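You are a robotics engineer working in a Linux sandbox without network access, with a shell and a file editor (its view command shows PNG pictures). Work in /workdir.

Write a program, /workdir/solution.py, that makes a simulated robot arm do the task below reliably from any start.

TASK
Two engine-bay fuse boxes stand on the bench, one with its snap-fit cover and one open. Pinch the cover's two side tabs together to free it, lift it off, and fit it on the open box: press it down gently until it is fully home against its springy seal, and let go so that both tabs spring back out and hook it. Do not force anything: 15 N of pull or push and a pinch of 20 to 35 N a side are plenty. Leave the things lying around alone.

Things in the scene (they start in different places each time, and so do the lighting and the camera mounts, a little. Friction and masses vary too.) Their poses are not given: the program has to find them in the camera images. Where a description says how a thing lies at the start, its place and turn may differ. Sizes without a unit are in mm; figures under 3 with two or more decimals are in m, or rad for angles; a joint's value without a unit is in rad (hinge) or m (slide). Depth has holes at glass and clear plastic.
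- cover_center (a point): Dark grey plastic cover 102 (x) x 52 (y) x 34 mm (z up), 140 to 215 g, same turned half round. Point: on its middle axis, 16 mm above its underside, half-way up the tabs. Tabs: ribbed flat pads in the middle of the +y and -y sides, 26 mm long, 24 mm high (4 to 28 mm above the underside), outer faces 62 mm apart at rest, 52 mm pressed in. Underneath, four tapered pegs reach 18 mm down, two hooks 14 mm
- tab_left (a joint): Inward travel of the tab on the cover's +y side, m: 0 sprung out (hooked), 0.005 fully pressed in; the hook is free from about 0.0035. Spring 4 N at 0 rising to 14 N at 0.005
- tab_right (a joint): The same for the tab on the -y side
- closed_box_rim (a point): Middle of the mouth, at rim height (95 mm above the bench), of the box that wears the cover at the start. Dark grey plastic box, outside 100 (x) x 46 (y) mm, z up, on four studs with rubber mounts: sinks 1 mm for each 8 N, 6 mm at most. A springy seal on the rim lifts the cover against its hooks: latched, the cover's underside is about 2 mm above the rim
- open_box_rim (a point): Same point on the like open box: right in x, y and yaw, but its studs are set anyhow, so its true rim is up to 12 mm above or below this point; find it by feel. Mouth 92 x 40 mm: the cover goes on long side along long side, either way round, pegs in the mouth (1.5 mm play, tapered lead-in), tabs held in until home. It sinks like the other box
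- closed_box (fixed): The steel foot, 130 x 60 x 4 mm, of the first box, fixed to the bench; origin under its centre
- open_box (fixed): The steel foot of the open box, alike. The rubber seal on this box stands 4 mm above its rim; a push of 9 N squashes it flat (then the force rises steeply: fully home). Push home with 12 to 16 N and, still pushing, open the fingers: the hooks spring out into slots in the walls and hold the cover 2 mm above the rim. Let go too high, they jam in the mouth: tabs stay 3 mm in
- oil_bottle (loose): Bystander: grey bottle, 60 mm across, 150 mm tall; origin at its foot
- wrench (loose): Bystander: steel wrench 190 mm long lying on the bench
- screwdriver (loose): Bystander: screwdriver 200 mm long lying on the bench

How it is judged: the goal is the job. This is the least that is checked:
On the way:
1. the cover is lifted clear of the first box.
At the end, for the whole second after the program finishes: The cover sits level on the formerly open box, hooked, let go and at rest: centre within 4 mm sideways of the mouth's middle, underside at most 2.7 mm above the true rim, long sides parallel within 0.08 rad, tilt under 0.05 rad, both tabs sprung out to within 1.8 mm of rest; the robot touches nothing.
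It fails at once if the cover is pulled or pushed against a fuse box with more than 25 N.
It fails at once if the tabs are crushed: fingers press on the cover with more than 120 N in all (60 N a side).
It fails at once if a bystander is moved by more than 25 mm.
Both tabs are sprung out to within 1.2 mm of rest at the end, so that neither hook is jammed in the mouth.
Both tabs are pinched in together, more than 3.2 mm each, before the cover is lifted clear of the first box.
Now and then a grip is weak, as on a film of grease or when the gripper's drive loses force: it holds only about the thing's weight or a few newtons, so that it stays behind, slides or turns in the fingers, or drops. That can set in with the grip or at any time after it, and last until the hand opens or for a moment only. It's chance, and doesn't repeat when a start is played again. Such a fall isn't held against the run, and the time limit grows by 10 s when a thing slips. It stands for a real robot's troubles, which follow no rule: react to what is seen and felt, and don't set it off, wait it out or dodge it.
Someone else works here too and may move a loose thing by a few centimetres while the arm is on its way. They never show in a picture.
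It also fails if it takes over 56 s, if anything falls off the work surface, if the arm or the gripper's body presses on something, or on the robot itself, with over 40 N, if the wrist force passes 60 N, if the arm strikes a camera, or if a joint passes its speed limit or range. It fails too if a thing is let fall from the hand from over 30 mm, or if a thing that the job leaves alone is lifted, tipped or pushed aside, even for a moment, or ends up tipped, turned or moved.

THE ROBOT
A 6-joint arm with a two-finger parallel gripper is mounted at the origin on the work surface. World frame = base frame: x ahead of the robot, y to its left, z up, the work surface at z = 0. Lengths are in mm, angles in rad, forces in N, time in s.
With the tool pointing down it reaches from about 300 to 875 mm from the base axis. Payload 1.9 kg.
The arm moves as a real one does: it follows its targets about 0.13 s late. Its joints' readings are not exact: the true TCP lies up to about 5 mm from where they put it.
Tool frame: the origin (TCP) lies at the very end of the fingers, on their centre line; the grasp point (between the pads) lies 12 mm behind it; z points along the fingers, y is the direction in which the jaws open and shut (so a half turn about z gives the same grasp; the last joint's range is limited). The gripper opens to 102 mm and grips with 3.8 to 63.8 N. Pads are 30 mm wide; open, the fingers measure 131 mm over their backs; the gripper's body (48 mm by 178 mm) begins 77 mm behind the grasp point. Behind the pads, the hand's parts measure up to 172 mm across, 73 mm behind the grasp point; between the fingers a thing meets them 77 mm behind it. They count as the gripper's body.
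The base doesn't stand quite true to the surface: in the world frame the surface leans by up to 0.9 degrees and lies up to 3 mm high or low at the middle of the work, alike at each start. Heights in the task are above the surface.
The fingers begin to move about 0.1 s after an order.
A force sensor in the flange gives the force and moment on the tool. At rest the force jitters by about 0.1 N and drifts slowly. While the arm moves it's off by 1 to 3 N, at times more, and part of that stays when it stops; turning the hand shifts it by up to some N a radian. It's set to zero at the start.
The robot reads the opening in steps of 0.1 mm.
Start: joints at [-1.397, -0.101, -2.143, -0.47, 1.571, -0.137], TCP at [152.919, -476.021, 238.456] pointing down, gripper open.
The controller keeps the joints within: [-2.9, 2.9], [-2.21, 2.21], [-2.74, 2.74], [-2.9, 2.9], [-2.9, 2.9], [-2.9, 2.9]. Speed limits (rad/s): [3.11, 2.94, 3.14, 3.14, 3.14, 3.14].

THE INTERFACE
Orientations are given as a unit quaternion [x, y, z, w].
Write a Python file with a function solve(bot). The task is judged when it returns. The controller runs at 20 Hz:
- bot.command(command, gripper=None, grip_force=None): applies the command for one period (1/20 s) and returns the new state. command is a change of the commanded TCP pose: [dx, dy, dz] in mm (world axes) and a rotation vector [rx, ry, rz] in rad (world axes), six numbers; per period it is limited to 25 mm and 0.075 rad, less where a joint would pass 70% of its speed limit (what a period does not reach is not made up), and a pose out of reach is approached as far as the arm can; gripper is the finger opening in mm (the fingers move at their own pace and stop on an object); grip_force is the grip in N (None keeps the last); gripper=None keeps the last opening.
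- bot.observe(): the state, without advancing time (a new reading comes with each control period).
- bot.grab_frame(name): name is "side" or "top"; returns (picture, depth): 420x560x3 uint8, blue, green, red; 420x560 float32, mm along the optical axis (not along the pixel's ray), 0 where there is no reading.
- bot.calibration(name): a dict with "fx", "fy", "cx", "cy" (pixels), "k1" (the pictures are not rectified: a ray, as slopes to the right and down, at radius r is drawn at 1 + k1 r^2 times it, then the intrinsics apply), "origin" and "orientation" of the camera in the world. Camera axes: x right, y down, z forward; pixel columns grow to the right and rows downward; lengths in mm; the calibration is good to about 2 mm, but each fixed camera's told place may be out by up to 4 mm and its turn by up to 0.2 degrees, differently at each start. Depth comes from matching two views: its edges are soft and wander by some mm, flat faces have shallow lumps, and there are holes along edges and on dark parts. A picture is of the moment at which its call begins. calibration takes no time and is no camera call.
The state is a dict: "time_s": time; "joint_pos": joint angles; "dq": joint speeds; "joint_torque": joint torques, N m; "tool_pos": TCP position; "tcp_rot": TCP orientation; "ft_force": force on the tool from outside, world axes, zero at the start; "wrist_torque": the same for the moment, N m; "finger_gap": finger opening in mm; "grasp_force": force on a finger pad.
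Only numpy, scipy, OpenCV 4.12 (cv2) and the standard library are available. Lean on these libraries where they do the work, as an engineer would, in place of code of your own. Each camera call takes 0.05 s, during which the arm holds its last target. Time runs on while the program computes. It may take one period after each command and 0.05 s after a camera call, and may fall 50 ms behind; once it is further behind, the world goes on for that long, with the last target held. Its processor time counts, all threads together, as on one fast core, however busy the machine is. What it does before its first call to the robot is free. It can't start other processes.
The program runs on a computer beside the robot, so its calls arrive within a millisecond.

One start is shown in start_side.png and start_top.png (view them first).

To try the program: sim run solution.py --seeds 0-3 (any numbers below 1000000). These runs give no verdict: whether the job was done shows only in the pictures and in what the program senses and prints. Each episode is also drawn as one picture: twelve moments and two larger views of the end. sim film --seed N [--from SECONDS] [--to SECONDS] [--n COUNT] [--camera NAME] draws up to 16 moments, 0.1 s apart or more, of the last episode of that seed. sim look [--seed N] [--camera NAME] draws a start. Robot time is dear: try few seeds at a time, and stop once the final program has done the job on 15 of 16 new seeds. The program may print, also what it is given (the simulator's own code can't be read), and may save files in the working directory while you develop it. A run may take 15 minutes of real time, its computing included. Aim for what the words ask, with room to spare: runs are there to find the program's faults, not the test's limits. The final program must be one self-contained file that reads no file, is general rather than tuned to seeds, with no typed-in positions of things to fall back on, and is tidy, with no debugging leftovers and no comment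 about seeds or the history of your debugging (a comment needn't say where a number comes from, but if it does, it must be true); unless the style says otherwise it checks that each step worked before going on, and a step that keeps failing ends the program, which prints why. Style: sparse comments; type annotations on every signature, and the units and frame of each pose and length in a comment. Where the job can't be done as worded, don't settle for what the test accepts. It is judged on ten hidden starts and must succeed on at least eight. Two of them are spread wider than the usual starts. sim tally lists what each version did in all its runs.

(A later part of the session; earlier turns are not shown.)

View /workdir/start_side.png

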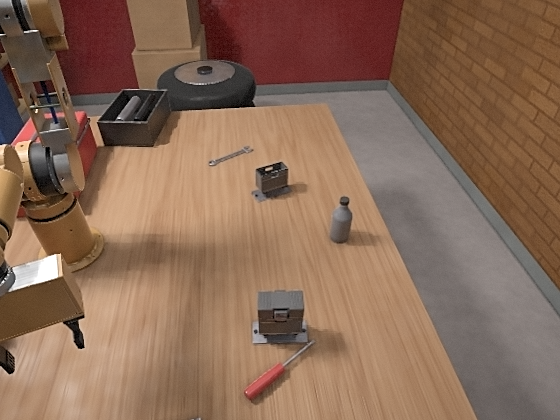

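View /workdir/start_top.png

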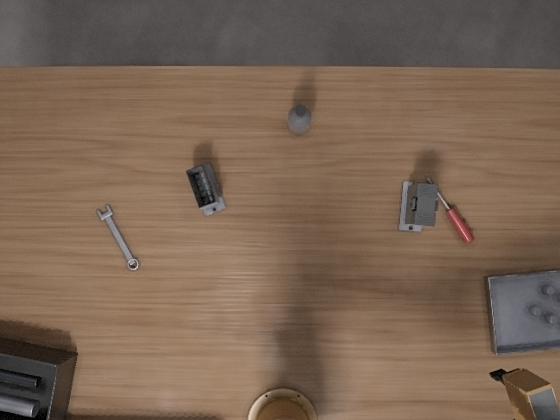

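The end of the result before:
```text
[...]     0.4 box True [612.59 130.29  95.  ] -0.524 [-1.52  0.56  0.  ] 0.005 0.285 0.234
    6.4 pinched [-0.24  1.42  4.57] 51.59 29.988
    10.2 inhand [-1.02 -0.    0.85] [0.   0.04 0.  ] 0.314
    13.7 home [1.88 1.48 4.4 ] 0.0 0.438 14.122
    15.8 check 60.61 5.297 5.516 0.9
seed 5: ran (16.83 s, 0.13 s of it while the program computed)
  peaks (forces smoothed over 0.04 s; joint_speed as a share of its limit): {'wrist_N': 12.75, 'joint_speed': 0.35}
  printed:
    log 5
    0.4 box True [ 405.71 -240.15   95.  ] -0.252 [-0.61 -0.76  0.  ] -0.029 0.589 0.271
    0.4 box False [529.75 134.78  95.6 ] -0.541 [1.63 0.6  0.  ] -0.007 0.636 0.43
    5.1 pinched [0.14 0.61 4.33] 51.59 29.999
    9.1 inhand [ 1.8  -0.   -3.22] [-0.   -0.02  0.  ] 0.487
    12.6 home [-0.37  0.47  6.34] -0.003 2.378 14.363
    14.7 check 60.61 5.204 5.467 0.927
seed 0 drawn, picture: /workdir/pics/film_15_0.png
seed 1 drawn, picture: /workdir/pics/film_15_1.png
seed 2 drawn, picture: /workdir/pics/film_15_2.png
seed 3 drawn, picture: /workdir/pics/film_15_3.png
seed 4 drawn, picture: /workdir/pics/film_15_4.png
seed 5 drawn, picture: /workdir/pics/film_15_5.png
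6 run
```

```bash
cd /workdir; sim run x.py --seeds 6-15 | grep -v -e box -e drawn -e printed
```

```text
seed 6: ran (17.95 s, 0.15 s of it while the program computed)
  peaks (forces smoothed over 0.04 s; joint_speed as a share of its limit): {'wrist_N': 13.21, 'joint_speed': 0.41}
    log 7
    6.2 pinched [-0.56  0.34  4.49] 51.59 29.961
    10.0 inhand [ 1.35  0.   -0.46] [-0.    0.01  0.  ] 0.362
    13.7 home [ 0.65 -0.23  4.05] -0.001 0.093 14.363
    15.8 check 60.61 5.118 5.313 0.784
seed 7: ran (16.91 s, 0.11 s of it while the program computed)
  peaks (forces smoothed over 0.04 s; joint_speed as a share of its limit): {'wrist_N': 12.91, 'joint_speed': 0.3}
    log 6
    5.1 pinched [-0.19  2.06  4.5 ] 51.59 29.987
    9.3 inhand [-0.82  0.   -1.85] [ 0.    0.01 -0.  ] 0.371
    12.6 home [ 1.22 -0.12  9.19] -0.001 5.24 14.467
    14.7 check 60.61 5.273 5.571 0.798
seed 8: ran (18.57 s, 0.12 s of it while the program computed)
  peaks (forces smoothed over 0.04 s; joint_speed as a share of its limit): {'wrist_N': 12.8, 'joint_speed': 0.47}
    log 9
    6.2 pinched [-0.09  1.52  4.63] 51.7 29.995
    10.4 inhand [ 2.09  0.   -1.17] [-0.  0. -0.] 0.309
    14.3 home [-0.58  2.16  1.71] -0.003 -2.261 14.303
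    16.4 check 60.61 5.038 5.046 0.855
seed 9: ran (16.88 s, 0.18 s of it while the program computed)
  peaks (forces smoothed over 0.04 s; joint_speed as a share of its limit): {'wrist_N': 13.71, 'joint_speed': 0.31}
    log 8
    6.0 pinched [-0.54 -2.49  4.57] 51.59 30.0
    9.2 inhand [ 0.72 -0.   -0.06] [ 0.    0.03 -0.  ] 0.431
    12.7 home [ 0.17 -3.58  5.55] 0.001 1.581 15.03
    14.7 check 60.61 5.29 4.757 0.749
seed 10: ran (17.52 s, 0.12 s of it while the program computed)
  peaks (forces smoothed over 0.04 s; joint_speed as a share of its limit): {'wrist_N': 12.39, 'joint_speed': 0.53}
    log 10
    6.1 pinched [-0.39  0.14  4.41] 51.59 29.998
    9.8 inhand [ 3.42 -0.    0.09] [ 0.   -0.13 -0.  ] 0.225
    13.3 home [ 0.34 -2.35  6.26] 0.001 2.281 14.096
    15.4 check 60.61 5.246 4.581 0.77
seed 11: ran (17.67 s, 0.17 s of it while the program computed)
  peaks (forces smoothed over 0.04 s; joint_speed as a share of its limit): {'wrist_N': 12.61, 'joint_speed': 0.42}
    log 11
    6.0 pinched [-0.17  2.21  4.64] 51.59 30.358
    9.7 inhand [-0.22 -0.    0.14] [-0.   -0.02 -0.  ] 0.233
    13.4 home [1.43 2.   2.14] -0.001 -1.832 14.091
    15.5 check 60.61 5.064 5.411 0.798
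seed 12: ran (17.93 s, 0.18 s of it while the program computed)
  peaks (forces smoothed over 0.04 s; joint_speed as a share of its limit): {'wrist_N': 12.81, 'joint_speed': 0.32}
    log 12
    5.6 pinched [-0.22 -0.91  4.07] 51.59 30.0
    10.0 inhand [0.12 0.   4.32] [ 0.    0.15 -0.  ] 0.267
    13.7 home [-0.14  0.52  2.32] 0.004 -1.658 14.597
    15.7 check 60.61 5.546 5.631 0.757
seed 13: ran (16.79 s, 0.09 s of it while the program computed)
  peaks (forces smoothed over 0.04 s; joint_speed as a share of its limit): {'wrist_N': 13.53, 'joint_speed': 0.35}
    log 13
    5.5 pinched [-0.18 -1.3   4.48] 51.59 30.007
    8.9 inhand [-0.52  0.   -1.45] [-0.    0.02 -0.  ] 0.527
    12.5 home [ 0.2  -0.78  5.41] -0.003 1.455 14.793
    14.6 check 60.61 5.433 5.301 0.633
seed 14: ran (17.97 s, 0.12 s of it while the program computed)
  peaks (forces smoothed over 0.04 s; joint_speed as a share of its limit): {'wrist_N': 11.73, 'joint_speed': 0.28}
    log 14
    6.1 pinched [ 0.02 -0.25  4.55] 51.59 29.958
    10.1 inhand [ 2.15  0.   -3.48] [0.   0.03 0.  ] 0.394
    13.2 home [ 0.97 -0.82 14.23] -0.006 10.252 13.699
    15.9 check 60.72 7.592 2.146 4.724
seed 15: ran (18.43 s, 0.18 s of it while the program computed)
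  peaks (forces smoothed over 0.04 s; joint_speed as a share of its limit): {'wrist_N': 13.46, 'joint_speed': 0.42}
    log 15
    6.4 pinched [0.13 0.89 4.64] 51.7 29.945
    10.7 inhand [-1.78 -0.   -4.96] [0.   0.02 0.  ] 0.33
    14.2 home [ 3.48 -0.12  6.  ] -0.003 2.042 14.049
    16.3 check 60.61 4.752 5.73 0.943
10 run
```

```bash
cd /workdir; awk '/^(pinch|lift|carry)/{if(NR%5==0)print;next} /^ /{next} {print}' logs/r14.txt | tail -135; ls pics
```

```text
# 6.1 pinched [ 0.02 -0.25  4.55] 51.59 29.958
lift 6.33 [-0.34  0.02  2.22] [-0.25 -0.03  4.88] -0.004 [ 0.17 -0.88 -0.73] [-0.14 -0.17 -0.  ] 51.6 30.0
lift 6.58 [-0.74  0.3   6.22] [-0.2  -0.12  8.39] -0.004 [ 0.32 -0.34 -2.45] [-0.01  0.01  0.  ] 51.6 30.0
lift 6.83 [-0.32 -0.15 10.17] [-0.11 -0.12 11.76] -0.004 [-0.22 -0.34 -3.42] [-0.01 -0.01 -0.01] 51.6 30.0
lift 7.08 [-0.22 -0.3  13.62] [-0.16 -0.18 14.95] -0.005 [-0.23 -0.16 -3.06] [-0.01 -0.01  0.01] 51.6 30.0
lift 7.33 [-0.23 -0.36 16.89] [-0.18 -0.31 18.21] -0.005 [ 0.31  0.08 -2.53] [-0.    0.   -0.01] 51.6 30.0
lift 7.58 [-0.18 -0.44 20.2 ] [-0.17 -0.34 21.46] -0.005 [ 0.09  0.19 -3.02] [-0.01 -0.01  0.  ] 51.6 30.0
lift 7.83 [-0.22 -0.46 23.4 ] [-0.17 -0.32 25.09] -0.005 [ 0.29 -0.02 -2.86] [-0.   -0.   -0.01] 51.6 30.0
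lift 8.07 [-1.02 -0.03 35.95] [-0.17 -0.32 55.4 ] -0.005 [ 0.44  0.55 -3.17] [-0.    0.   -0.01] 51.6 30.0
lift 8.32 [ 0.19 -1.83 74.39] [-0.17 -0.32 79.  ] -0.005 [ 0.17  0.05 -1.22] [0.   0.01 0.  ] 51.6 30.0
carry 8.57 [  29.98 -362.34   76.83] [  29.11 -343.87   77.35] 0.162 [ 0.24 -1.84 -3.82] [-0.1 -0.  -0. ] 51.6 30.0
carry 8.82 [  26.14 -313.94   76.69] [  23.5  -276.76   77.35] 0.142 [-0.18 -2.46 -1.48] [-0.06 -0.01 -0.  ] 51.6 30.0
carry 9.07 [  19.59 -232.07   77.39] [  15.83 -185.1    77.35] 0.105 [ 0.15  1.61 -3.42] [-0.03  0.    0.  ] 51.6 30.0
carry 9.32 [  11.76 -137.37   77.88] [  8.17 -93.44  77.35] 0.064 [ 0.02  0.25 -3.1 ] [ 0.03 -0.   -0.  ] 51.6 30.0
carry 9.57 [  4.59 -55.03  77.81] [  2.56 -26.33  77.35] 0.029 [-0.59  0.46 -1.99] [ 0.08  0.   -0.01] 51.6 30.0
carry 9.82 [-0.11 -7.31 77.77] [ 0.5  -1.77 77.35] 0.009 [ 0.61  0.36 -2.4 ] [0.12 0.   0.  ] 51.6 30.0
carry 10.07 [ 0.   -1.66 77.45] [ 0.5  -1.77 77.35] 0.001 [ 0.09 -0.27 -2.69] [ 0.01  0.   -0.01] 51.6 30.0
# 10.1 inhand [ 2.15  0.   -3.48] [0.   0.03 0.  ] 0.394
carry 10.38 [ 1.92 -2.14 76.44] [ 0.5  -1.77 63.07] -0.001 [-0.38  0.02 -1.2 ] [-0.   -0.02  0.01] 51.6 30.0
carry 10.62 [ 0.37 -1.96 47.34] [ 0.5  -1.77 37.01] -0.001 [-0.2  -0.55 -2.13] [0.01 0.   0.  ] 51.6 30.0
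carry 10.88 [ 0.23 -2.   35.49] [ 0.5  -1.77 36.  ] -0.000 [ 0.33  0.19 -2.15] [ 0.01 -0.01 -0.  ] 51.6 30.0
push 11.12 [ 0.74 -2.01 36.8 ] [ 0.5  -1.77 35.2 ] -0.000 [-0.26  0.04 -0.07] [-0.  0. -0.] 51.6 30.0
push 11.18 [ 0.83 -2.03 36.88] [ 0.48 -1.77 34.4 ] -0.000 [-0.23 -0.08  0.2 ] [-0.01  0.   -0.  ] 51.6 30.0
push 11.22 [ 1.06 -2.03 36.94] [ 0.47 -1.77 33.6 ] -0.000 [-0.42 -0.16  0.02] [ 0.   -0.01  0.  ] 51.6 30.0
push 11.28 [ 1.13 -2.02 36.51] [ 0.44 -1.78 32.8 ] -0.000 [-0.08 -0.18  0.11] [-0.01 -0.01  0.  ] 51.6 30.0
push 11.32 [ 1.   -2.02 35.56] [ 0.44 -1.79 32.  ] -0.000 [-0.59 -0.19  0.5 ] [-0.  0. -0.] 51.6 30.0
push 11.38 [ 0.78 -2.   34.37] [ 0.4 -1.8 31.2] -0.000 [-0.37 -0.5   0.21] [-0.  0.  0.] 51.6 30.0
push 11.43 [ 0.58 -1.99 33.16] [ 0.38 -1.83 30.4 ] -0.000 [ 0.   -0.11  0.2 ] [ 0.  0. -0.] 51.6 30.0
push 11.47 [ 0.44 -1.98 32.08] [ 0.38 -1.84 29.6 ] -0.000 [-0.34 -0.35 -0.39] [0.01 0.   0.01] 51.6 30.0
push 11.53 [ 0.37 -1.97 31.14] [ 0.36 -1.86 28.8 ] 0.000 [-0.9   0.04  0.02] [ 0.01  0.   -0.  ] 51.6 30.0
push 11.57 [ 0.36 -1.96 30.3 ] [ 0.31 -1.86 28.  ] 0.000 [ 0.13 -0.44  0.48] [0.01 0.   0.01] 51.6 30.0
push 11.62 [ 0.35 -1.95 29.51] [ 0.31 -1.88 27.2 ] 0.000 [0.32 0.06 0.37] [0.01 0.01 0.  ] 51.6 30.0
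push 11.68 [ 0.33 -1.94 28.73] [ 0.33 -1.88 26.4 ] 0.000 [-0.17 -0.31  0.22] [ 0.01 -0.01  0.  ] 51.6 30.0
push 11.72 [ 0.32 -1.93 27.95] [ 0.32 -1.9  25.6 ] 0.000 [-0.23 -0.38 -0.02] [ 0. -0.  0.] 51.6 30.0
push 11.78 [ 0.32 -1.91 27.16] [ 0.31 -1.92 24.8 ] 0.000 [-0.47 -0.94 -0.06] [ 0.   -0.    0.01] 51.6 30.0
push 11.82 [ 0.31 -1.9  26.35] [ 0.28 -1.98 24.  ] 0.000 [-0.03 -0.49 -0.08] [ 0.01 -0.    0.01] 51.6 30.0
push 11.88 [ 0.29 -1.9  25.53] [ 0.28 -2.01 23.2 ] 0.001 [-0.25  0.43  0.01] [ 0.01 -0.01 -0.  ] 51.6 30.0
push 11.93 [ 0.27 -1.97 24.72] [ 0.26 -1.98 22.4 ] 0.001 [-0.09  0.06 -0.08] [ 0.   -0.01  0.  ] 51.6 30.0
push 11.97 [ 0.26 -2.05 23.91] [ 0.26 -1.98 21.6 ] 0.000 [-0.17 -0.41 -0.31] [0.   0.   0.01] 51.6 30.0
push 12.03 [ 0.25 -2.1  23.11] [ 0.25 -2.   20.8 ] 0.000 [-0.53  0.07  0.35] [ 0.  0. -0.] 51.6 30.0
push 12.07 [ 0.25 -2.13 22.31] [ 0.22 -2.   20.  ] 0.000 [-0.6  -0.33  0.02] [ 0.   -0.    0.01] 51.6 30.0
push 12.12 [ 0.24 -2.15 21.51] [ 0.18 -2.02 19.2 ] 0.000 [-0.58  0.    0.06] [ 0.01 -0.    0.01] 51.6 30.0
push 12.18 [ 0.27 -2.18 20.77] [ 0.15 -2.02 18.4 ] 0.000 [-0.7   0.01  1.73] [-0.02  0.06 -0.  ] 51.6 30.0
push 12.22 [ 0.5  -2.2  20.26] [ 0.1  -2.02 17.6 ] 0.000 [-0.87  0.3   3.53] [-0.05  0.21 -0.01] 51.6 30.0
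push 12.28 [ 0.76 -2.22 19.83] [ 0.05 -2.   16.92] 0.001 [-1.59 -0.14  5.33] [-0.07  0.28 -0.01] 51.6 30.0
push 12.32 [ 1.   -2.23 19.41] [-0.04 -2.01 16.34] 0.001 [-1.9  -0.17  7.42] [-0.12  0.39 -0.02] 51.6 30.0
push 12.38 [ 1.14 -2.24 18.95] [-0.16 -2.02 15.88] 0.000 [-2.44 -0.14  9.4 ] [-0.16  0.49 -0.02] 51.6 30.0
push 12.43 [ 1.16 -2.16 18.43] [-0.3  -2.03 15.54] 0.001 [1.63 1.16 7.27] [ 0.26 -0.15  0.09] 51.6 30.0
push 12.47 [ 0.93 -1.76 17.72] [-0.21 -1.96 15.08] 0.001 [-0.58  4.24  0.29] [ 0.99  0.03 -0.02] 51.6 30.0
push 12.53 [ 0.05 -1.56 16.42] [-0.24 -1.7  14.28] 0.001 [0.44 4.56 1.97] [ 1.17 -0.06 -0.05] 51.6 30.0
push 12.57 [-0.18 -1.51 15.68] [-0.22 -1.43 13.5 ] 0.001 [-0.34  5.11  4.64] [ 1.21  0.03 -0.07] 51.6 30.0
push 12.62 [ 0.12 -1.5  15.37] [-0.24 -1.12 12.88] 0.001 [-2.55  5.11  7.59] [ 1.12  0.51 -0.1 ] 51.6 30.0
push 12.68 [ 0.42 -1.47 15.04] [-0.39 -0.82 12.43] 0.000 [-2.55  4.57  9.8 ] [ 1.02  0.57 -0.09] 51.6 30.0
push 12.72 [ 0.75 -1.36 14.78] [-0.54 -0.54 12.12] -0.001 [-2.5   4.5  11.01] [ 0.82  0.57 -0.08] 51.6 30.0
push 12.78 [ 0.98 -1.28 14.58] [-0.69 -0.27 11.88] -0.002 [-2.63  3.84 12.22] [ 0.68  0.58 -0.07] 51.6 30.0
push 12.82 [ 1.13 -1.19 14.47] [-0.85 -0.04 11.71] -0.002 [-2.46  3.4  12.78] [ 0.52  0.51 -0.05] 51.6 30.0
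push 12.88 [ 1.16 -1.1  14.39] [-1.    0.16 11.58] -0.003 [-2.55  2.62 13.13] [ 0.38  0.51 -0.04] 51.6 30.0
push 12.93 [ 1.15 -1.03 14.34] [-1.15  0.32 11.47] -0.004 [-2.55  2.18 12.87] [ 0.25  0.45 -0.02] 51.6 30.0
push 12.97 [ 1.12 -0.96 14.32] [-1.3   0.45 11.34] -0.005 [-2.28  1.78 13.47] [ 0.15  0.4  -0.02] 51.6 30.0
push 13.03 [ 1.09 -0.91 14.3 ] [-1.44  0.56 11.25] -0.005 [-2.21  1.71 13.58] [ 0.06  0.34 -0.01] 51.6 30.0
push 13.07 [ 1.05 -0.87 14.28] [-1.57  0.66 11.16] -0.006 [-1.74  1.19 13.38] [ 0.    0.26 -0.  ] 51.6 30.0
push 13.12 [ 1.01 -0.84 14.25] [-1.68  0.73 11.07] -0.006 [-1.48  0.75 13.7 ] [-0.06  0.2   0.01] 51.6 30.0
push 13.18 [ 0.97 -0.82 14.23] [-1.77  0.78 10.99] -0.006 [-1.43  0.87 13.85] [-0.11  0.15  0.01] 51.6 30.0
# 13.2 home [ 0.97 -0.82 14.23] -0.006 10.252 13.699
release 13.22 [ 0.94 -0.8  14.21] [-1.77  0.78 10.99] -0.006 [-0.95  0.6  13.79] [-0.14  0.11  0.01] 51.6 30.0
release 13.28 [ 0.92 -0.78 14.19] [-1.77  0.78 10.99] -0.006 [-0.87  0.72 14.  ] [-0.17  0.07  0.01] 51.6 30.0
release 13.32 [ 0.81 -0.69 14.09] [-1.77  0.78 10.99] -0.006 [-0.06  0.76 11.53] [ 0.   -0.16 -0.03] 58.3 7.8
release 13.38 [ 0.07 -0.49 13.27] [-1.77  0.78 10.99] -0.006 [-0.29  0.71  1.64] [ 0.05 -0.03  0.01] 68.0 0.1
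release 13.43 [-1.03 -0.53 12.01] [-1.77  0.78 10.99] -0.006 [-0.73 -0.2   1.07] [ 0.09 -0.04 -0.01] 71.9 0.3
release 13.47 [-1.63 -0.5  11.23] [-1.5   0.62 11.63] -0.006 [-0.21  0.01  1.43] [ 0.07 -0.06 -0.01] 73.3 0.2
release 13.53 [-1.87 -0.4  10.95] [-0.82  0.23 13.32] -0.006 [-0.18 -0.25  1.83] [ 0.07 -0.07 -0.01] 73.7 0.2
release 13.57 [-2.29 -0.33 10.64] [ 0.03 -0.27 15.4 ] -0.006 [0.03 0.19 1.43] [ 0.13 -0.13 -0.02] 73.9 0.4
release 13.62 [-2.44 -0.35 10.95] [ 0.71 -0.66 17.09] -0.006 [-0.46  0.39  0.57] [ 0.1  -0.03 -0.01] 74.0 0.4
release 13.68 [-1.92 -0.35 12.41] [ 0.97 -0.82 17.73] -0.005 [-0.53 -0.21  0.9 ] [0.1  0.04 0.01] 74.0 0.3
release 13.72 [-0.78 -0.35 14.71] [ 0.97 -0.82 17.73] -0.005 [-0.96 -0.52  1.44] [0.12 0.03 0.01] 74.0 0.3
release 13.78 [ 0.33 -0.35 16.84] [ 0.97 -0.82 17.73] -0.004 [-0.8   0.49  1.37] [0.11 0.01 0.  ] 74.0 0.3
release 13.82 [ 0.91 -0.32 18.03] [ 0.97 -0.82 17.73] -0.004 [-0.55  0.42  1.07] [0.1  0.01 0.01] 74.0 0.3
release 13.88 [ 0.98 -0.32 18.31] [ 0.97 -0.82 17.73] -0.004 [-0.68  0.27  1.39] [ 0.1  -0.01  0.  ] 74.0 0.3
release 13.93 [ 0.88 -0.36 18.21] [ 0.97 -0.82 17.73] -0.004 [-0.4   0.69  1.46] [ 0.15 -0.04 -0.01] 74.0 0.4
release 13.97 [ 0.87 -0.42 18.19] [ 0.97 -0.82 17.73] -0.004 [-0.38  1.01  1.51] [ 0.22 -0.05 -0.  ] 74.0 0.5
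release 14.03 [ 0.87 -0.48 18.18] [ 0.97 -0.82 17.73] -0.004 [-0.17  1.47  1.63] [ 0.27 -0.04 -0.  ] 74.0 0.7
release 14.07 [ 0.87 -0.54 18.18] [ 0.97 -0.82 17.73] -0.005 [-0.3   1.48  1.76] [ 0.31 -0.03 -0.01] 74.0 0.8
feel 14.12 [ 0.91 -0.59 18.21] [ 0.97 -0.8  17.73] -0.005 [-0.11  0.43  0.07] [ 0.08  0.03 -0.01] 74.0 0.9
feel 14.18 [ 0.93 -0.63 18.22] [ 0.96 -0.76 17.73] -0.005 [-0.06  0.34  0.06] [ 0.11  0.04 -0.  ] 74.0 0.9
feel 14.22 [ 0.97 -0.48 18.26] [ 0.96 -0.72 17.73] -0.005 [-0.38  2.08  1.14] [0.37 0.08 0.  ] 73.0 1.5
feel 14.28 [ 1.06 -0.28 18.35] [ 0.92 -0.52 17.73] -0.005 [-0.32  3.58  1.86] [0.69 0.13 0.01] 71.8 2.2
feel 14.32 [ 1.14 -0.2  18.43] [ 0.88 -0.16 17.73] -0.005 [-0.31  3.95  2.26] [0.9  0.17 0.02] 70.4 2.7
feel 14.38 [ 1.19 -0.09 18.49] [ 0.85  0.24 17.73] -0.005 [-0.69  4.93  3.04] [1.1  0.22 0.02] 68.9 3.2
feel 14.43 [ 1.25  0.09 18.56] [ 0.78  0.73 17.73] -0.005 [-0.74  5.49  3.6 ] [1.26 0.25 0.02] 67.4 3.6
feel 14.47 [ 1.28  0.42 18.62] [ 0.71  1.28 17.73] -0.005 [-1.19  6.3   4.27] [1.39 0.28 0.03] 65.9 3.8
feel 14.53 [ 1.28  0.91 18.68] [ 0.59  1.91 17.73] -0.005 [-1.49  6.45  4.03] [1.47 0.28 0.03] 64.5 4.0
feel 14.57 [ 1.25  1.49 18.73] [ 0.44  2.55 17.73] -0.004 [-1.51  6.38  4.01] [1.5  0.25 0.02] 62.9 4.1
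feel 14.62 [ 1.2   1.76 18.75] [ 0.38  2.81 17.73] -0.004 [-0.74  2.82  4.63] [0.7  0.15 0.01] 61.5 7.7
feel 14.68 [ 1.15  1.99 18.76] [ 0.35  2.92 17.73] -0.004 [-0.35  2.24  4.44] [0.58 0.08 0.02] 60.9 8.2
feel 14.72 [ 1.11  2.15 18.76] [ 0.34  3.01 17.73] -0.004 [-0.28  1.73  4.17] [0.51 0.04 0.03] 60.8 8.4
feel 14.78 [ 1.08  2.25 18.76] [ 0.33  3.08 17.73] -0.004 [-0.06  1.91  3.92] [0.46 0.01 0.02] 60.7 8.4
feel 14.82 [ 1.06  2.34 18.76] [ 0.33  3.16 17.73] -0.004 [0.13 1.53 3.95] [ 0.43 -0.01  0.03] 60.7 8.4
tug 14.88 [ 1.04  2.42 18.76] [ 0.33  3.25 18.03] -0.004 [0.22 1.47 3.79] [ 0.41 -0.02  0.02] 60.7 8.4
tug 14.93 [ 1.03  2.51 18.77] [ 0.35  3.34 18.33] -0.004 [0.1  1.03 3.9 ] [ 0.33 -0.03  0.01] 60.7 8.4
tug 14.97 [ 1.    2.61 18.77] [ 0.35  3.4  18.63] -0.003 [0.16 1.14 3.84] [ 0.29 -0.06  0.02] 60.7 8.4
tug 15.03 [ 0.92  2.71 18.77] [ 0.36  3.47 18.93] -0.003 [0.49 0.76 3.87] [ 0.25 -0.15  0.02] 60.7 8.3
tug 15.07 [ 0.74  2.82 18.84] [ 0.39  3.51 19.23] -0.003 [1.38 0.39 2.91] [ 0.24 -0.25  0.03] 60.7 8.1
tug 15.12 [ 0.54  2.94 18.96] [ 0.47  3.54 19.53] -0.003 [1.7  0.11 2.09] [ 0.23 -0.26  0.02] 60.7 7.9
tug 15.18 [ 0.31  3.04 19.07] [ 0.58  3.54 19.83] -0.003 [1.12 0.13 1.84] [ 0.21 -0.22  0.02] 60.7 7.8
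tug 15.22 [ 0.09  3.11 19.16] [ 0.64  3.55 20.13] -0.002 [0.83 0.81 1.24] [ 0.19 -0.19  0.01] 60.7 7.8
tug 15.28 [-0.11  3.15 19.23] [ 0.69  3.6  20.43] -0.002 [0.91 0.01 0.64] [ 0.17 -0.16  0.01] 60.7 7.8
tug 15.32 [-0.22  3.18 19.36] [ 0.75  3.6  20.73] -0.002 [ 1.17  0.16 -0.05] [ 0.16 -0.12  0.  ] 60.7 7.7
tug 15.38 [-0.26  3.21 19.55] [ 0.82  3.61 21.03] -0.002 [ 0.49 -0.31 -1.01] [ 0.14 -0.08 -0.  ] 60.7 7.7
tug 15.43 [-0.29  3.24 19.74] [ 0.85  3.59 21.33] -0.002 [ 0.12 -0.12 -1.95] [ 0.13 -0.02 -0.  ] 60.7 7.7
tug 15.47 [-0.27  3.25 19.99] [ 0.85  3.58 21.63] -0.002 [-0.2  -0.14 -1.93] [ 0.11  0.04 -0.01] 60.7 7.7
tug 15.53 [-0.13  3.25 20.39] [ 0.84  3.57 21.93] -0.002 [ 0.26 -0.78 -1.91] [ 0.09  0.06 -0.02] 60.7 7.7
tug 15.57 [ 0.08  3.25 20.89] [ 0.86  3.53 22.23] -0.002 [-0.14 -0.6  -1.59] [ 0.05  0.06 -0.02] 60.7 7.7
tug 15.62 [ 0.27  3.25 21.42] [ 0.85  3.49 22.53] -0.002 [-0.2  -0.49 -1.97] [ 0.03  0.05 -0.01] 60.7 7.7
tug 15.68 [ 0.43  3.24 21.93] [ 0.84  3.46 22.83] -0.002 [-0.16 -0.7  -2.28] [ 0.    0.05 -0.01] 60.7 7.7
tug 15.72 [ 0.54  3.24 22.38] [ 0.83  3.42 23.13] -0.002 [-0.62 -0.76 -2.  ] [-0.02  0.04 -0.  ] 60.7 7.7
tug 15.78 [ 0.61  3.23 22.78] [ 0.79  3.38 23.43] -0.002 [-0.41 -0.92 -2.05] [-0.04  0.04 -0.01] 60.7 7.7
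tug 15.82 [ 0.64  3.22 23.15] [ 0.77  3.32 23.73] -0.002 [-0.47 -0.42 -1.96] [-0.05  0.04 -0.  ] 60.7 7.7
tug 15.88 [ 0.65  3.22 23.49] [ 0.74  3.29 24.03] -0.002 [-0.3  -0.42 -2.15] [-0.08  0.03 -0.01] 60.7 7.7
# 15.9 check 60.72 7.592 2.146 4.724
tug 15.93 [ 0.65  3.21 23.82] [ 0.74  3.29 24.03] -0.002 [-0.55 -0.61 -2.26] [-0.11  0.03  0.  ] 60.7 7.7
tug 15.97 [ 0.67  3.2  24.14] [ 0.74  3.29 24.03] -0.002 [-0.4  -0.62 -2.23] [-0.15  0.04 -0.  ] 60.7 7.7
tug 16.02 [ 0.79  3.08 24.44] [ 0.74  3.29 24.03] -0.002 [-0.35 -1.18  0.17] [-0.27  0.03  0.01] 67.2 0.0
tug 16.07 [ 0.99  3.08 24.74] [ 0.74  3.29 24.03] -0.002 [-0.32 -1.09  0.06] [-0.27  0.04  0.01] 78.8 0.0
tug 16.12 [ 1.08  3.08 24.86] [ 0.74  3.29 24.03] -0.002 [-0.4  -1.56 -0.02] [-0.27  0.03  0.  ] 84.8 0.0
tug 16.18 [ 1.08  3.08 24.86] [ 0.74  3.29 25.11] -0.002 [-0.09 -1.4   0.11] [-0.27  0.04  0.01] 86.9 0.0
tug 16.23 [ 0.96  3.08 24.83] [ 0.74  3.29 28.26] -0.002 [ 0.05 -1.27 -0.05] [-0.26  0.02  0.01] 87.6 0.0
tug 16.27 [ 0.51  3.06 25.08] [ 0.74  3.29 33.23] -0.002 [-0.26 -1.57 -0.71] [-0.27  0.03 -0.  ] 87.9 0.0
tug 16.32 [-0.01  3.03 26.56] [ 0.74  3.29 39.62] -0.002 [-0.12 -1.28 -1.27] [-0.27  0.03  0.01] 88.0 0.0
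tug 16.38 [-0.27  3.03 30.08] [ 0.74  3.29 46.9 ] -0.002 [ 0.04 -1.43 -1.36] [-0.26  0.04  0.01] 88.0 0.0
tug 16.43 [-0.12  2.98 35.77] [ 0.74  3.29 54.49] -0.002 [ 0.24 -2.1  -0.87] [-0.27  0.04  0.  ] 88.0 0.0
tug 16.48 [ 0.3   2.89 43.05] [ 0.74  3.29 61.77] -0.002 [-0.54 -1.67 -0.71] [-0.26  0.04  0.01] 88.0 0.0
tug 16.52 [ 0.78  2.8  51.08] [ 0.74  3.29 68.15] -0.002 [-0.1  -1.13 -0.18] [-0.27  0.04  0.01] 88.0 0.0
tug 16.57 [ 1.22  2.7  59.12] [ 0.74  3.29 73.12] -0.002 [-0.17 -0.73 -0.06] [-0.27  0.04 -0.  ] 88.0 0.0
tug 16.62 [ 1.62  2.61 66.54] [ 0.74  3.29 76.27] -0.002 [ 0.64 -0.24  0.56] [-0.27  0.03  0.01] 88.0 0.0
tug 16.68 [ 1.95  2.54 72.75] [ 0.74  3.29 77.35] -0.002 [ 0.57 -1.58  0.24] [-0.27  0.04  0.01] 88.0 0.0
film_15_0.png
film_15_1.png
film_15_2.png
film_15_3.png
film_15_4.png
film_15_5.png
film_25_10.png
film_25_11.png
film_25_12.png
film_25_13.png
film_25_14.png
film_25_15.png
film_25_6.png
film_25_7.png
film_25_8.png
film_25_9.png
film_9_1.png
```

View /workdir/pics/film_25_14.png

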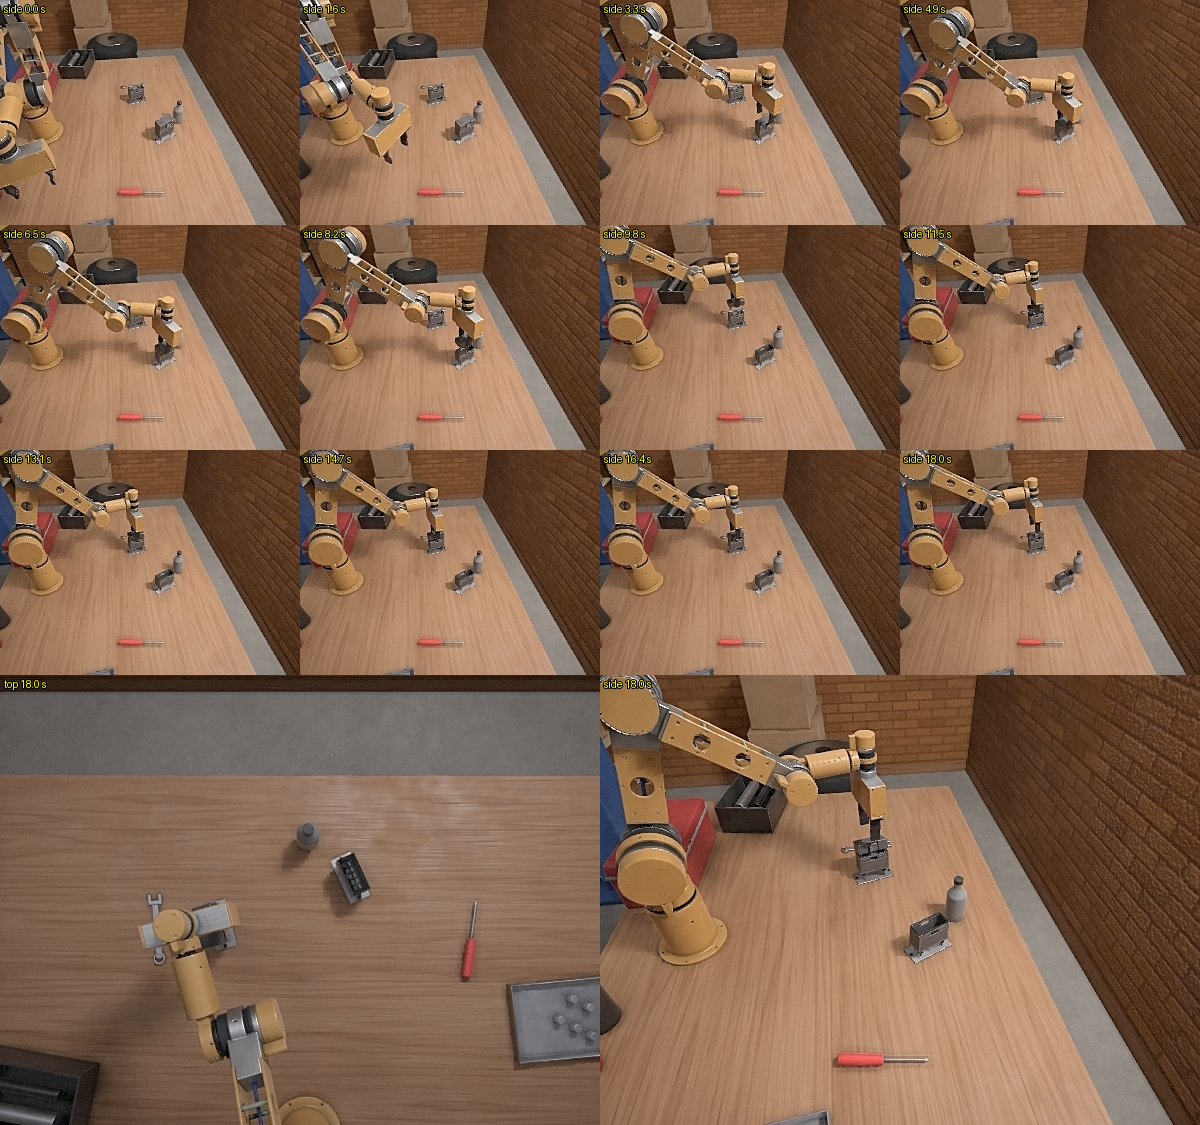

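```bash
cd /workdir; for i in $(seq 0 15); do grep -E '^(lift|carry|push)' logs/r$i.txt | awk -v i=$i '{g=$(NF-1);f=$NF; if(g>mg)mg=g; if(!mf||f<mf)mf=f} END{printf "%s:%s/%s ",i,mg,mf}'; done; echo
cat > inj.py <<'E'
import random
_step=Arm.step
def step(self,shift=np.zeros(3),spin=np.zeros(3),gap=None):
    if _S['tag']=='carry' and not _S.get('done'):
        _S.setdefault('k',random.SystemRandom().randint(3,30));_S['k']-=1
        if _S['k']<0: gap=68
        if _S['k']<-4: gap=46;_S['done']=1;dbg('dropped',self.tool.pos)
    _step(self,shift,spin,gap)
Arm.step=step
E
cat p1.py p2.py dev.py inj.py > x.py; sim run x.py --seeds 0-5 | grep -v -e box -e drawn -e printed
cat > v2.py <<'E'
import sys;exec(open('p1.py').read())
import pickle,glob
class FB:
    def __init__(s,d):s.d=d
    def calibration(s,n):
        m=s.d[n]['matrix'];return dict(k1=s.d[n]['k1'],fx=m[0,0],fy=m[1,1],cx=m[0,2],cy=m[1,2],origin=s.d[n]['pose']['pos'],orientation=Rotation.from_matrix(s.d[n]['pose']['rot']).as_quat())
def load(f):
    d=pickle.load(open(f,'rb'));cs=[]
    for n in('top','side'):
        c=Camera(FB(d),n);c.depth=d[n]['depth'];c.contrast=d[n]['contrast'];cs.append(c)
    return d,cs
def pic(c):
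    g=c.contrast.mean(2,keepdims=True);return (255*np.clip((g+(c.contrast-g)/5)**2*25/255,0,1)**.7).astype('u1')
if __name__=='__main__':
    r=[np.hstack([pic(c)[60:360,100:460] for c in load(f)[1]]) for f in sys.argv[1:]]
    r+=[r[0]*0]*(len(r)%2)
    cv2.imwrite('a.png',cv2.resize(np.vstack([np.hstack(r[i:i+2]) for i in range(0,len(r),2)]),None,fx=1.4,fy=1.4,interpolation=cv2.INTER_CUBIC))
E
python3 v2.py snaps/*fail.pkl; ls snaps/*fail*
```

View /workdir/a.png

```text
0:51.7/30.0 1:51.7/30.0 2:51.6/30.0 3:51.7/29.9 4:51.7/30.0 5:51.6/30.0 6:51.7/30.0 7:51.7/29.9 8:51.7/30.0 9:51.7/30.0 10:51.6/30.0 11:51.6/30.3 12:51.7/30.0 13:51.7/30.0 14:51.6/30.0 15:51.7/29.9 
seed 0: ran (13.47 s, 0.12 s of it while the program computed)
  peaks (forces smoothed over 0.04 s; joint_speed as a share of its limit): {'wrist_N': 6.01, 'joint_speed': 0.51}
    log 17
    6.4 pinched [-0.39  1.26  4.47] 51.59 29.903
    9.3 dropped [589.21  61.24 179.7 ]
    Stopped: the cover is not between the fingers 9.5667
seed 1: ran (12.57 s, 0.12 s of it while the program computed)
  peaks (forces smoothed over 0.04 s; joint_speed as a share of its limit): {'wrist_N': 4.89, 'joint_speed': 0.38}
    log 19
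    6.2 pinched [-0.51 -2.5   4.51] 51.59 29.993
    8.7 dropped [ 425.21 -142.59  179.81]
    Stopped: the cover is not between the fingers 8.9167
seed 2: ran (14.52 s, 0.12 s of it while the program computed)
  peaks (forces smoothed over 0.04 s; joint_speed as a share of its limit): {'wrist_N': 2.99, 'joint_speed': 0.46}
    log 18
    6.6 pinched [ 0.2  -0.24  4.35] 51.7 29.979
    10.4 dropped [ 528.83 -152.33  180.44]
    Stopped: the cover is not between the fingers 10.675
seed 3: ran (12.6 s, 0.15 s of it while the program computed)
  peaks (forces smoothed over 0.04 s; joint_speed as a share of its limit): {'wrist_N': 6.31, 'joint_speed': 0.43}
    log 16
    5.7 pinched [0.28 2.38 4.54] 51.59 30.0
    8.6 dropped [ 559.31 -175.99  179.74]
    Stopped: the cover is not between the fingers 8.8
seed 4: ran (14.46 s, 0.11 s of it while the program computed)
  peaks (forces smoothed over 0.04 s; joint_speed as a share of its limit): {'wrist_N': 3.96, 'joint_speed': 0.46}
    log 20
    6.4 pinched [0.25 1.68 4.51] 51.59 29.99
    10.1 inhand [ -2.75  -0.   -11.22] [-0.    0.13  0.  ] 0.204
    10.1 dropped [ 548.73 -155.16  180.13]
    Stopped: the cover is not between the fingers 10.4083
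seed 5: ran (13.07 s, 0.12 s of it while the program computed)
  peaks (forces smoothed over 0.04 s; joint_speed as a share of its limit): {'wrist_N': 4.05, 'joint_speed': 0.45}
    log 21
    5.1 pinched [-0.04  0.65  4.31] 51.59 29.999
    8.8 dropped [518.22  99.44 179.05]
    Stopped: the cover is not between the fingers 9.2167
6 run
snaps/16_1_fail.pkl
snaps/17_1_fail.pkl
snaps/18_1_fail.pkl
snaps/19_1_fail.pkl
snaps/20_2_fail.pkl
snaps/21_1_fail.pkl
```

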